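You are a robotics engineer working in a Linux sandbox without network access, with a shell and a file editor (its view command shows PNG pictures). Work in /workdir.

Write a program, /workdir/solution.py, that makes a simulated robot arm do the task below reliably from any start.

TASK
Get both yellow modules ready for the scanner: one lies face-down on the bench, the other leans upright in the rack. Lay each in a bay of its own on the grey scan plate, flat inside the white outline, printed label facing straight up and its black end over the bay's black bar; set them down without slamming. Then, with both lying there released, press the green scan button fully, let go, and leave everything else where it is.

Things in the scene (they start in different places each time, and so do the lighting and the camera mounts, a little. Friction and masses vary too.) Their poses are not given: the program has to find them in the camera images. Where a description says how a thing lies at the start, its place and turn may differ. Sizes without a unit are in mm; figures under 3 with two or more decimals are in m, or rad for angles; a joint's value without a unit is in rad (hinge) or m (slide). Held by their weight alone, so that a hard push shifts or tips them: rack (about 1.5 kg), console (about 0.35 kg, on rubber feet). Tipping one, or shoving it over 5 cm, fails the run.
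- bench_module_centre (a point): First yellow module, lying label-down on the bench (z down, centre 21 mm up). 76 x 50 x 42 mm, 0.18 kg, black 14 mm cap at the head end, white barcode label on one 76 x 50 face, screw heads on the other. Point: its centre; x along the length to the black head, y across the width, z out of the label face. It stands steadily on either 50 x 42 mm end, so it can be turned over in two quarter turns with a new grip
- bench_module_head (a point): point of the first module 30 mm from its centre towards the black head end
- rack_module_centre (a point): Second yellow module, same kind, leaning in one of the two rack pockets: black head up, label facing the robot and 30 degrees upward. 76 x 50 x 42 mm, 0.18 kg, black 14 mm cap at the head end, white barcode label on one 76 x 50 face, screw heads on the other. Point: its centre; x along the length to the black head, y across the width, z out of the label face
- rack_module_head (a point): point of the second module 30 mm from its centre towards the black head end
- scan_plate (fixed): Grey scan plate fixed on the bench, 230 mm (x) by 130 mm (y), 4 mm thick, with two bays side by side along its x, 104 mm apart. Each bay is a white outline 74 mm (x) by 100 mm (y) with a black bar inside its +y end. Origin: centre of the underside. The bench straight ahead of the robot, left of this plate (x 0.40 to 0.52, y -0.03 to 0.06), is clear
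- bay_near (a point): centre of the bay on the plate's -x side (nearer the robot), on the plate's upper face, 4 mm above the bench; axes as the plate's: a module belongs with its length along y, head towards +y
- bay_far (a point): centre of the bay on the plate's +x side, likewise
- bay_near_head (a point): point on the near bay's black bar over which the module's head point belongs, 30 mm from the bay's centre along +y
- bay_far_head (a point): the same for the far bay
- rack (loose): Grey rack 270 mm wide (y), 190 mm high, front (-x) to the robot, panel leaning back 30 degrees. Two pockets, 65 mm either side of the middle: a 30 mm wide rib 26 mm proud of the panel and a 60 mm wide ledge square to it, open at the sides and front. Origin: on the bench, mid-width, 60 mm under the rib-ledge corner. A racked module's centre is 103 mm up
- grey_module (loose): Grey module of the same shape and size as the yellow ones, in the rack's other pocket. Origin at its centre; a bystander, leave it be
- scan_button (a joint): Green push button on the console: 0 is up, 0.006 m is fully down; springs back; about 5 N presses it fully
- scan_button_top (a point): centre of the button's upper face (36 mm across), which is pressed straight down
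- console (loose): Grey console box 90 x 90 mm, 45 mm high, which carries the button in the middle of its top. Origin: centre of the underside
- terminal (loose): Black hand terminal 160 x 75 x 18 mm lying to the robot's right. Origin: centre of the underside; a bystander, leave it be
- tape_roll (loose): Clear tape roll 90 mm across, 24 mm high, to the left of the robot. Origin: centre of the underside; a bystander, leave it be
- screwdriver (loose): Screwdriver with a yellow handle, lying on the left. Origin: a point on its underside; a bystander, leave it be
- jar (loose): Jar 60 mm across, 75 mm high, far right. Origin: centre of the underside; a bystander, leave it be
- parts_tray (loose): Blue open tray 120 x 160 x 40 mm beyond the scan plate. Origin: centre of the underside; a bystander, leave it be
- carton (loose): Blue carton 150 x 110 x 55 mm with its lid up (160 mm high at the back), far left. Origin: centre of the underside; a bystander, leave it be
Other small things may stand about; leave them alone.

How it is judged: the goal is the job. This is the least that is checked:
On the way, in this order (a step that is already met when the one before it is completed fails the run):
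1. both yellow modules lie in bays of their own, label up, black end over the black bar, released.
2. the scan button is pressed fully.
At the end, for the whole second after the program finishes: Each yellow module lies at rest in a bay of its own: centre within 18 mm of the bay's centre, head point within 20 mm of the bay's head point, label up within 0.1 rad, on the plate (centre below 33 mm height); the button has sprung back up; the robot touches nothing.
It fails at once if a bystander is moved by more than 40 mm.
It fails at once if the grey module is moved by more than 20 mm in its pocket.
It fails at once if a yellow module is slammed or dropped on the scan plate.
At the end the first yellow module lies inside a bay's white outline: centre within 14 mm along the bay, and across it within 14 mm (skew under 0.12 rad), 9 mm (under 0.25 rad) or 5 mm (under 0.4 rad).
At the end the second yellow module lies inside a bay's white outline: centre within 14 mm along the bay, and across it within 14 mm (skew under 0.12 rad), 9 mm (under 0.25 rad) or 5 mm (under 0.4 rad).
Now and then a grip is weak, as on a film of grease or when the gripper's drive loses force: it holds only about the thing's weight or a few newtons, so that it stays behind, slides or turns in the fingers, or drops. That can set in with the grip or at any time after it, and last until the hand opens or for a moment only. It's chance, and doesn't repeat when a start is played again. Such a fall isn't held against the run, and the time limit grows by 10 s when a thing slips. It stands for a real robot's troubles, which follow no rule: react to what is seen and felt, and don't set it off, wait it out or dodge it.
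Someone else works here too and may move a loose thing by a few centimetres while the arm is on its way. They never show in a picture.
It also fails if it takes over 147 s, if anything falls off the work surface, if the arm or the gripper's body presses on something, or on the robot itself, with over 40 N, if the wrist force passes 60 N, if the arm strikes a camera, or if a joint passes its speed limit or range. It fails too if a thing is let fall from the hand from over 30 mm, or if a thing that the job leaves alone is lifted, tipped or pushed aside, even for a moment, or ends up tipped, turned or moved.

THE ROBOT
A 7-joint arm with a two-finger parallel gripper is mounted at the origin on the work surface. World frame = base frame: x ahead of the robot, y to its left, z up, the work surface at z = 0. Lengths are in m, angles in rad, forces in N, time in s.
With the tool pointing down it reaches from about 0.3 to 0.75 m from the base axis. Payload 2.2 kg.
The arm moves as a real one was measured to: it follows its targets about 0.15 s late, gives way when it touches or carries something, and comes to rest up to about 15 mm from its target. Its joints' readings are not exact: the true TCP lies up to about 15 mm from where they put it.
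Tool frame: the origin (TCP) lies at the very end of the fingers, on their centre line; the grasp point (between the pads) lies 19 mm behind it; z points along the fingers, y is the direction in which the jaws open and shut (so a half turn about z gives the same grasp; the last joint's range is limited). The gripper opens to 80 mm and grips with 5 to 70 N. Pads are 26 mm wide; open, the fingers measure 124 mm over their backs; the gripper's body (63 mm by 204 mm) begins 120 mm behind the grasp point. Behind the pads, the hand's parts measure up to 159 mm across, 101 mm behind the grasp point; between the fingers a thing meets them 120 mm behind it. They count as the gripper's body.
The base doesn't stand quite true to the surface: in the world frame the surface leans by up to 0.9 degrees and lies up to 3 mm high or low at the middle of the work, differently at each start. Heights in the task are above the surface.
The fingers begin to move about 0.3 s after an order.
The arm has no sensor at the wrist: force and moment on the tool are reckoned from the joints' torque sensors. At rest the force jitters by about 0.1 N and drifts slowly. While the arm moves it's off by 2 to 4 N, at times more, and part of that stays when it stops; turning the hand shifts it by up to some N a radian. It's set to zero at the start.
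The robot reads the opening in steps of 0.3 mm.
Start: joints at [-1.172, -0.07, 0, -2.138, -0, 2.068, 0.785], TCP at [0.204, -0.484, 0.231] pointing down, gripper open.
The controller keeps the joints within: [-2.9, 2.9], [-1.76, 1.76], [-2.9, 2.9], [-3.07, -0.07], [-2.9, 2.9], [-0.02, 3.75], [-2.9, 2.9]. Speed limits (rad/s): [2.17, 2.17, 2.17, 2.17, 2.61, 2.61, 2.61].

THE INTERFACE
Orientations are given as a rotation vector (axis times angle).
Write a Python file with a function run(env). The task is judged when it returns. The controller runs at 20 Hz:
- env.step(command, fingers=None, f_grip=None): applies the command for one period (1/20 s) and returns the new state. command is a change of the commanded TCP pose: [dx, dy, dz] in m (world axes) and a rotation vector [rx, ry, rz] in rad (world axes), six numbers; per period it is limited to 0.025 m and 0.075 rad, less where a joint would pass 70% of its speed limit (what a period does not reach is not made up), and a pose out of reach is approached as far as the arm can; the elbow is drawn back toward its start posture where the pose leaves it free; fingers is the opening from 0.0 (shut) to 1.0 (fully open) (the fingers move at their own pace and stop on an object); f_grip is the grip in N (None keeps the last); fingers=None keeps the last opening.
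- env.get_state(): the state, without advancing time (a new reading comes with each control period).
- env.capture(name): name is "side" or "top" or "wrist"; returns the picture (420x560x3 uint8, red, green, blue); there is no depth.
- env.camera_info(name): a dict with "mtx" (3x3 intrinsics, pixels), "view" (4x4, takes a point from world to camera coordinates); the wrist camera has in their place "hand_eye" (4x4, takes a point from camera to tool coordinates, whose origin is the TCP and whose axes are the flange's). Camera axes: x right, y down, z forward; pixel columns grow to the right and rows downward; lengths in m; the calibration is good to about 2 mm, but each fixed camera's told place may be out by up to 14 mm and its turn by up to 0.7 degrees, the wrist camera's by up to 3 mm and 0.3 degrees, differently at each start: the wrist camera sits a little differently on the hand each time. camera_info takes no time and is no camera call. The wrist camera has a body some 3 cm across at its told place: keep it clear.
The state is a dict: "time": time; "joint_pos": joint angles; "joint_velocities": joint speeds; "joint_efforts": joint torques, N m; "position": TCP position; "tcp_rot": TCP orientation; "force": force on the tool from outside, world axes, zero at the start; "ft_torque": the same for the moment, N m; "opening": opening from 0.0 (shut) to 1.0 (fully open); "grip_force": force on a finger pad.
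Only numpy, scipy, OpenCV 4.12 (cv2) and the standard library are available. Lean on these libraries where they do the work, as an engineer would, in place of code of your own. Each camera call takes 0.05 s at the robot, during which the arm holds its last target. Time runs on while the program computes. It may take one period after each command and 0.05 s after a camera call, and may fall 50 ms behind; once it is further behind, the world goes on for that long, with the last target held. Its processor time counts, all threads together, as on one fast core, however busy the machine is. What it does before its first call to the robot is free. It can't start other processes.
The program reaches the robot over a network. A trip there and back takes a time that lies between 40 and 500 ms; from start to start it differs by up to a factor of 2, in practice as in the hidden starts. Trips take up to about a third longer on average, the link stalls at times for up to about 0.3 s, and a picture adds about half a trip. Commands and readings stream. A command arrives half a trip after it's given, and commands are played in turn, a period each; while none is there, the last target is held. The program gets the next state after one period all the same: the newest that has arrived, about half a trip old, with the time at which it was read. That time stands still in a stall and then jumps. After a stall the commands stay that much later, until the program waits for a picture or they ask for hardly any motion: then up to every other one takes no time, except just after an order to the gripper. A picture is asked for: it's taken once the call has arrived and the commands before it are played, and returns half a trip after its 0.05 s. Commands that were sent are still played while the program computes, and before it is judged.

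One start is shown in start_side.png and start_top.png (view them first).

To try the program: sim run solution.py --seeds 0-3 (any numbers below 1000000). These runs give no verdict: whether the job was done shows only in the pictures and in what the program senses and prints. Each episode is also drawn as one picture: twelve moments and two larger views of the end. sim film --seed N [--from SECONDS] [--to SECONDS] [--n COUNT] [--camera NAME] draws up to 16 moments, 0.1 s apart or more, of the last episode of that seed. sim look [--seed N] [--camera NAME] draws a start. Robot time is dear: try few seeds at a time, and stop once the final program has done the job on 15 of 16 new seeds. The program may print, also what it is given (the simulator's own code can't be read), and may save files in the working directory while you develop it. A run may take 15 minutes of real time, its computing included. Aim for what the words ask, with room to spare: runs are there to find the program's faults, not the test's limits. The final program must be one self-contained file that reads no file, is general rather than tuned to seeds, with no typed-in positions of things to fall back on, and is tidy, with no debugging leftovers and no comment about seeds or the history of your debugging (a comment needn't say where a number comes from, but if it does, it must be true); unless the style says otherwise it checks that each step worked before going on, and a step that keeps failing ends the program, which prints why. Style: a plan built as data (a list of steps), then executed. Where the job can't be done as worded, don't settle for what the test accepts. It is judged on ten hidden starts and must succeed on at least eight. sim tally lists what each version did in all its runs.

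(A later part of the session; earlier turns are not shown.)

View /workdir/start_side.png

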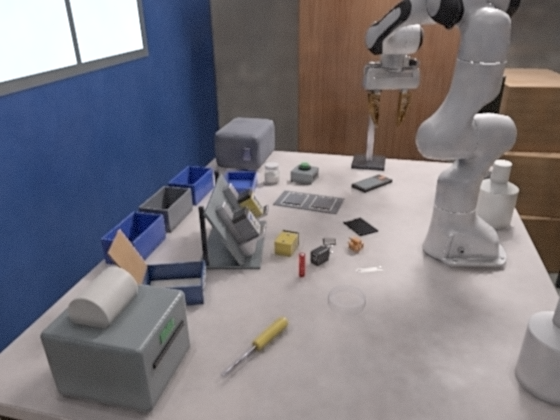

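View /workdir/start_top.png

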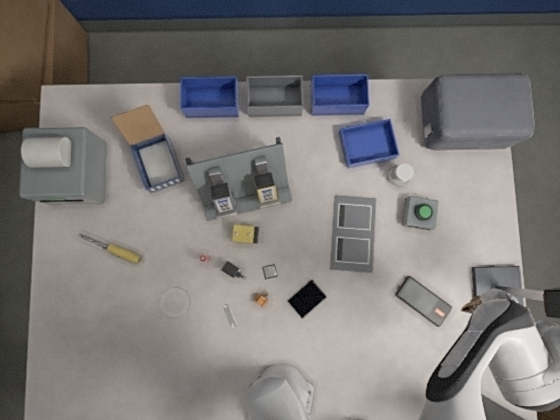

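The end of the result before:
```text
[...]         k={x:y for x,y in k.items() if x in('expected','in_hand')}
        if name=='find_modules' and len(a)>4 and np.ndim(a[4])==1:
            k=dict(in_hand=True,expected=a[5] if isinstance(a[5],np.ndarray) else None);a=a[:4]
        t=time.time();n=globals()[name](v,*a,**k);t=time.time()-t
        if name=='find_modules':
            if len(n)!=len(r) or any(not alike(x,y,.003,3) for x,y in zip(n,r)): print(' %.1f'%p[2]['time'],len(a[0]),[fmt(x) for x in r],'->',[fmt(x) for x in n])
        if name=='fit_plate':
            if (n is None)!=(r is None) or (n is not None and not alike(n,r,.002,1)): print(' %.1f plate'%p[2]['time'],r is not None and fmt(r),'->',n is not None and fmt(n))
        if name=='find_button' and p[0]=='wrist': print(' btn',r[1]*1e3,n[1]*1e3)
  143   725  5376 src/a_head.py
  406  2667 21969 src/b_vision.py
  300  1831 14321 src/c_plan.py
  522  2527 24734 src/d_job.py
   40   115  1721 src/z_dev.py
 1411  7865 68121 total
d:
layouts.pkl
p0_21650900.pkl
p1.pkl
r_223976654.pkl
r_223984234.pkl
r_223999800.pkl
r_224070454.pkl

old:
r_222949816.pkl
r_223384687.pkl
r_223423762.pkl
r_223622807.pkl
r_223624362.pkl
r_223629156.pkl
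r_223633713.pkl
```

```bash
cd /workdir && python3 an.py d/r_223999800.pkl 35 200 | cut -c1-260; cat show.py vt.py; sim tally
```

View /workdir/m.png

```text
38.1 wrist tool [505.  306.2  77.5  34.  -10.9  75. ] op 47.5 F 40
      mod 36 held 0.13s ['[-1.3  1.1 -0.9] [  32.6    0.1 -180. ]'] exp [-1.1 -0.  -4. ] [ 35.   0. 180.]
41.8 wrist tool [414.3  18.6 114.5 -47.9 -29.2 120.6] op 47.5 F 40
      mod 36 held 0.11s ['[-1.7  1.3  0.1] [  31.3    0.1 -179.9]'] exp [-1.3  1.1 -0.9] [  32.6    0.1 -180. ]
48.6 wrist tool [423.5  27.5 113.2 -51.1 -30.6 120.2] op 79.8 F 0
      mod 151  0.10s ['[423.2  24.8  34.5] [-90.2  -1.4 119.5]'] exp [421.1  26.5  35. ] [-89.5  -0.6 120. ]
51.8 wrist tool [423.   18.1 111.   30.6  16.3 118.8] op 79.8 F 0
      mod 151  0.02s ['[421.4  25.1  32.6] [-90.2  -1.5 119.8]'] exp [423.2  24.8  34.5] [-90.2  -1.4 119.5]
53.7 wrist tool [417.5  30.1  40.   31.7  16.6 120.3] op 79.8 F 0
      mod 151  0.07s ['[422.7  25.8  35.2] [-90.2  -1.7 119.9]'] exp [421.4  25.1  32.6] [-90.2  -1.5 119.8]
57.3 wrist tool [426.   28.7 110.8  31.5  15.8 120.8] op 47.8 F 40
      mod 36 held 0.06s ['[  0.9   2.7 -17.4] [ 125.   -0. -180.]'] exp [-1.8 -0.  -3.1] [125.   0. 180.]
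63.2 wrist tool [421.   36.  105.1  32.1  15.8 120.5] op 79.8 F 0
      mod 151  0.08s ['[417.6  31.5  35.3] [-90.6  -2.  119.9]'] exp [421.5  27.   48.2] [-90.7  -1.9 119.9]
65.0 wrist tool [419.   28.6 116.4  32.1  16.2 119.7] op 79.8 F 0
      mod 151  0.07s ['[417.3  32.1  32.8] [-90.6  -2.1 119.4]'] exp [417.6  31.5  35.3] [-90.6  -2.  119.9]
67.1 wrist tool [411.2  30.7  36.8  31.   16.4 119.9] op 79.8 F 0
      mod 151  0.06s ['[421.5  27.4  48.3] [-90.6  -2.1 119.4]'] exp [417.3  32.1  32.8] [-90.6  -2.1 119.4]
69.6 wrist tool [423.3  24.2 132.5  32.3  15.6 119.3] op 79.8 F 0
      mod 151  0.16s ['[417.3  31.9  33.3] [-90.6  -2.1 119.6]'] exp [421.5  27.4  48.3] [-90.6  -2.1 119.4]
71.8 wrist tool [410.8  30.9  34.1  31.   16.6 120. ] op 79.8 F 0
      mod 151  0.06s ['[421.6  27.6  47.8] [-90.5  -2.3 119.7]'] exp [417.3  31.9  33.3] [-90.6  -2.1 119.6]
74.3 wrist tool [423.5  24.3 132.2  32.3  15.6 119.7] op 79.8 F 0
      mod 151  0.08s ['[417.6  31.6  34. ] [-90.5  -2.4 119.9]'] exp [421.6  27.6  47.8] [-90.5  -2.3 119.7]
76.5 wrist tool [410.8  30.8  34.8  31.   16.6 120.5] op 79.8 F 0
      mod 151  0.14s ['[418.   32.3  35. ] [-90.4  -2.4 119.5]'] exp [417.6  31.6  34. ] [-90.5  -2.4 119.9]
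80.2 wrist tool [422.3  38.8 110.2  32.4  15.1 120.6] op 47.8 F 40
      mod 36 held 0.02s ['[  1.5   2.6 -17.8] [ 125.    -0.  -179.9]'] exp [-1.2 -0.  -3.5] [125.   0. 180.]
86.1 wrist tool [416.5  43.4 104.5  32.4  15.2 120.4] op 79.8 F 0
      mod 151  0.07s ['[412.3  36.8  34.5] [-90.6  -2.2 119.3]'] exp [416.3  32.2  47.8] [-90.7  -2.2 119.3]
86.7 top tool [416.5  43.4 104.5  32.4  15.2 120.4] op 79.8 F 0
import cv2,numpy as np
def montage(ims,cols=3,f='m.png',labels=None,scale=1):
    ims=[np.ascontiguousarray(i[:,:,::-1]) for i in ims]
    if scale!=1: ims=[cv2.resize(i,None,fx=scale,fy=scale,interpolation=cv2.INTER_CUBIC) for i in ims]
    if labels:
        for i,l in zip(ims,labels): cv2.putText(i,str(l),(5,18),0,.55,(0,0,255),2)
    while len(ims)%cols: ims.append(ims[0]*0)
    cv2.imwrite(f,np.vstack([np.hstack(ims[i:i+cols]) for i in range(0,len(ims),cols)]))
def plot(t,groups,f='m.png',W=1700,H=230):
    out=[]
    cols=[(0,0,220),(0,160,0),(220,0,0),(0,140,200),(160,0,160),(140,140,0),(0,0,0)]
    t=np.asarray(t)
    for name,Y in groups:
        Y=np.asarray(Y,float).reshape(len(t),-1); im=np.full((H,W,3),255,np.uint8)
        lo,hi=np.nanmin(Y),np.nanmax(Y); hi+=1e-9
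        X=lambda t_:(50+(t_-t[0])/(t[-1]-t[0])*(W-60))
        y=lambda v:H-15-(v-lo)/(hi-lo)*(H-30)
        st=max(1,int((t[-1]-t[0])/30))
        for k in range(int(t[0])+1,int(t[-1])+1,st):
            cv2.line(im,(int(X(k)),0),(int(X(k)),H),(225,225,225)); cv2.putText(im,str(k),(int(X(k)),H-3),0,.35,(0,0,0))
        for v in np.linspace(lo,hi,6):
            cv2.line(im,(50,int(y(v))),(W,int(y(v))),(225,225,225)); cv2.putText(im,'%.3g'%v,(2,int(y(v))+4),0,.38,(0,0,0))
        for j in range(Y.shape[1]): cv2.polylines(im,[np.c_[X(t),y(Y[:,j])].astype(np.int32)],False,cols[j%7],1,cv2.LINE_AA)
        cv2.putText(im,name,(60,14),0,.5,(0,0,0)); out.append(im)
    cv2.imwrite(f,np.vstack(out))
import time,pickle,sys
from show import *
exec(open('src/a_head.py').read()+open('src/b_vision.py').read())
np.set_printoptions(precision=4,suppress=True,linewidth=200)
def wview(im,s,i):
    T=pose(Rotation.from_rotvec(s['tcp_rot']).as_matrix(),s['position'])
    h=[transform(T,(FINGER_OUTLINE+(0,s['opening']*.04,0))*(1,sd,1)) for sd in (1,-1)]
    return View(im,i['mtx'],T@i['hand_eye'],h),T
def draw(im,v,T,sc=1):
    c=transform(T,box_corners(MODULE_HALF));p=(v.project(c)+.5)*sc-.5
    for a in range(8):
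        for b in range(a):
            if bin(a^b).count('1')==1: cv2.line(im,tuple((p[a]*16).astype(int)),tuple((p[b]*16).astype(int)),(255,0,0) if a>3 and b>3 else (0,255,0),1,cv2.LINE_AA,4)
if __name__=='__main__':
  log,pics=pickle.load(open('d/p1.pkl','rb'))
  top=pics[0]; tv=View(top[2],top[4]['mtx'],np.linalg.inv(top[4]['view']))
  t=time.time();pl=search_plate(tv);print(time.time()-t,pl[:3,3]);pl=fit_plate(tv,pl,spread=(.03,.03,.001,.001,.001,.1));print(pl[:3,3],Rotation.from_matrix(pl[:3,:3]).as_rotvec(degrees=True))
  print(find_button(tv,.06))
  rots=np.concatenate([yawed(RESTING_FACES,range(0,360,15)),yawed([RACKED],range(-30,31,15))]);hs=half_height(rots);hs[-5:]=.103
  out=[];rect=[]
  for n,c,im,s,i in pics:
    if c!='wrist':continue
    t=time.time();v,T=wview(im,s,i);t1=time.time()-t
    p=fit_plate(v,pl,within=.035);t2=time.time()-t
    print(n,'view %.3f plate %.3f'%(t1,t2),None if p is None else (p[:3,3],Rotation.from_matrix(p[:3,:3]).as_rotvec(degrees=True)),'btn',find_button(v,.06))
    t=time.time();ms=find_modules(v,rots,hs,np.array([.46,0,.03]),.55);o=im.copy()
    for m in ms:
        print('   ',m[:3,3],Rotation.from_matrix(m[:3,:3]).as_euler('xyz',degrees=True).round(1),'%.2f'%(time.time()-t));draw(o,v,m)
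        if m[2,3]>.08:
            r=find_rack(v,m)
            if r: print('      rack',r[0][:3,3],np.degrees(np.arctan2(r[0][1,0],r[0][0,0])));draw(o,v,r[1])
            A=m@np.array([[0,-1e-4,.045],[-1e-4,0,.03],[0,0,.021],[0,0,1]])
            rect.append(cv2.warpPerspective(im,v.mtx@np.linalg.inv(v.camera)[:3]@A,(600,900),flags=cv2.WARP_INVERSE_MAP|cv2.INTER_CUBIC))
    o[cv2.morphologyEx(v.fingers.astype(np.uint8),cv2.MORPH_GRADIENT,np.ones((2,2)))>0]=(0,255,255)
    out.append(o)
  montage(out[3:12],3,"m3.png");montage(rect[:3],3,'m2.png')
version 1, probe0.py: 1 runs, on seeds 0; peak wrist force 0 N, highest fall 0 mm, largest shift of a thing to be left alone 0 mm
version 2, probe1.py: 1 runs, on seeds 0; peak wrist force 2 N, highest fall 0 mm, largest shift of a thing to be left alone 0 mm
version 3, dev.py: 1 runs, on seeds 1; peak wrist force 16 N, highest fall 0 mm, largest shift of a thing to be left alone 2 mm
version 4, dev.py: 2 runs, on seeds 2-3; peak wrist force 18 N, highest fall 0 mm, largest shift of a thing to be left alone 0 mm
version 5, dev.py: 4 runs, on seeds 3-6; peak wrist force 21 N, highest fall 23 mm, largest shift of a thing to be left alone 239 mm
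version 6, dev.py: 4 runs, on seeds 3,5,21,28; peak wrist force 26 N, highest fall 19 mm, largest shift of a thing to be left alone 1 mm
The program as it stands hasn't run.
```

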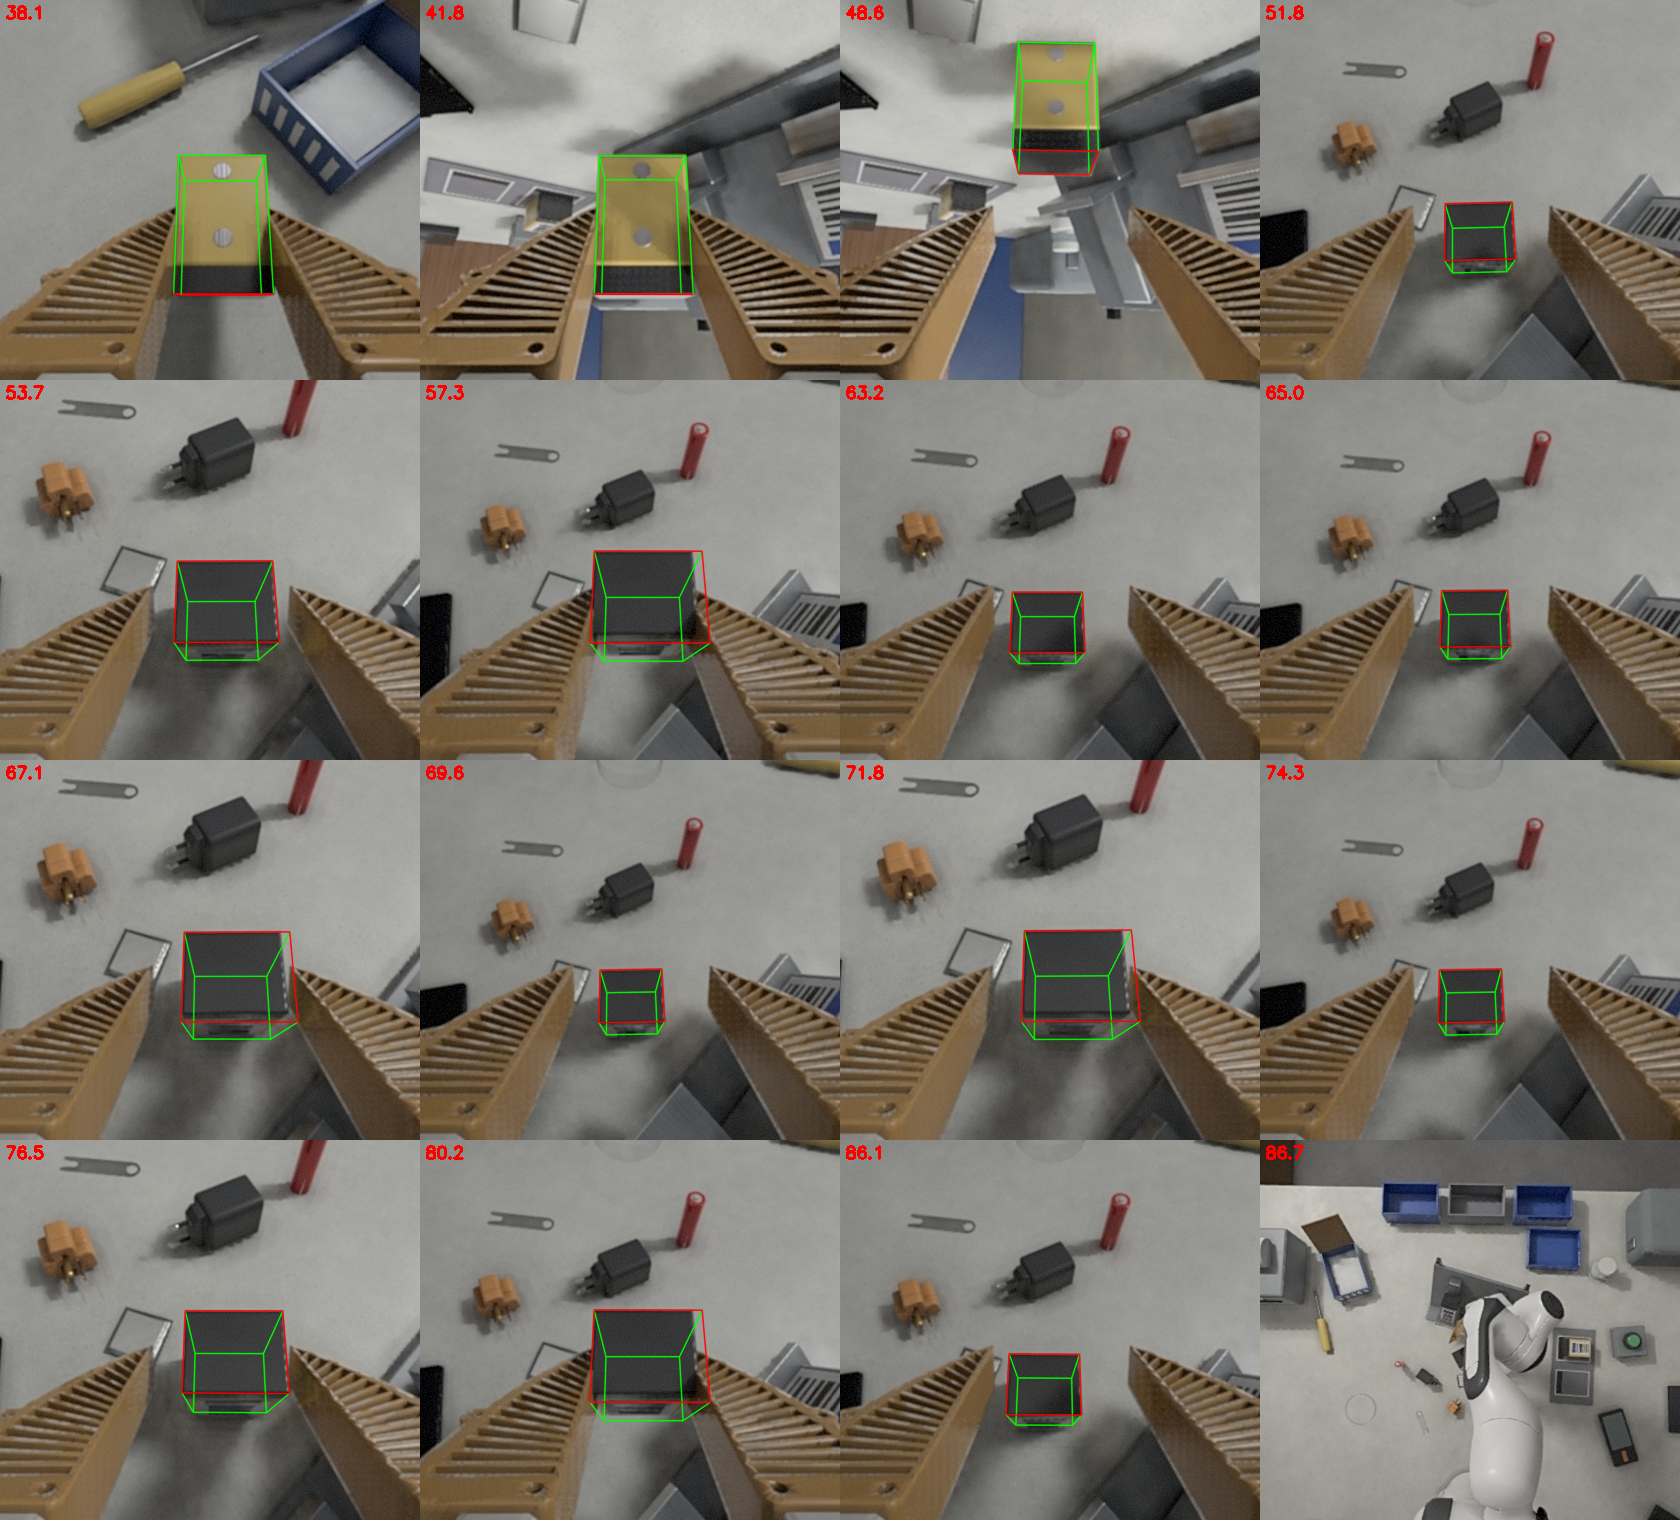

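```bash
cd /workdir && ls -t | head -60; grep -l "239" /tmp/bash_jobs.*/*/stdout 2>/dev/null | head; grep -h -B3 -A3 "239 mm" /tmp/bash_jobs.*/*/stdout | head -60
```

```text
m2.png
m.png
m3.png
m5.png
m4.png
pics
d
dev.py
solution.py
dbg.py
t_plan.py
old
an.py
replay.py
cal2.py
cal.py
ed.py
src
vis.py
ns2.py
fr2.py
fr.py
an2.py
vt.py
t_top2.py
t_top.py
build.sh
geo.py
col.py
wr
tops
ns.py
show.py
probe1.py
kin.py
probe0.py
start_side.png
start_top.png
```

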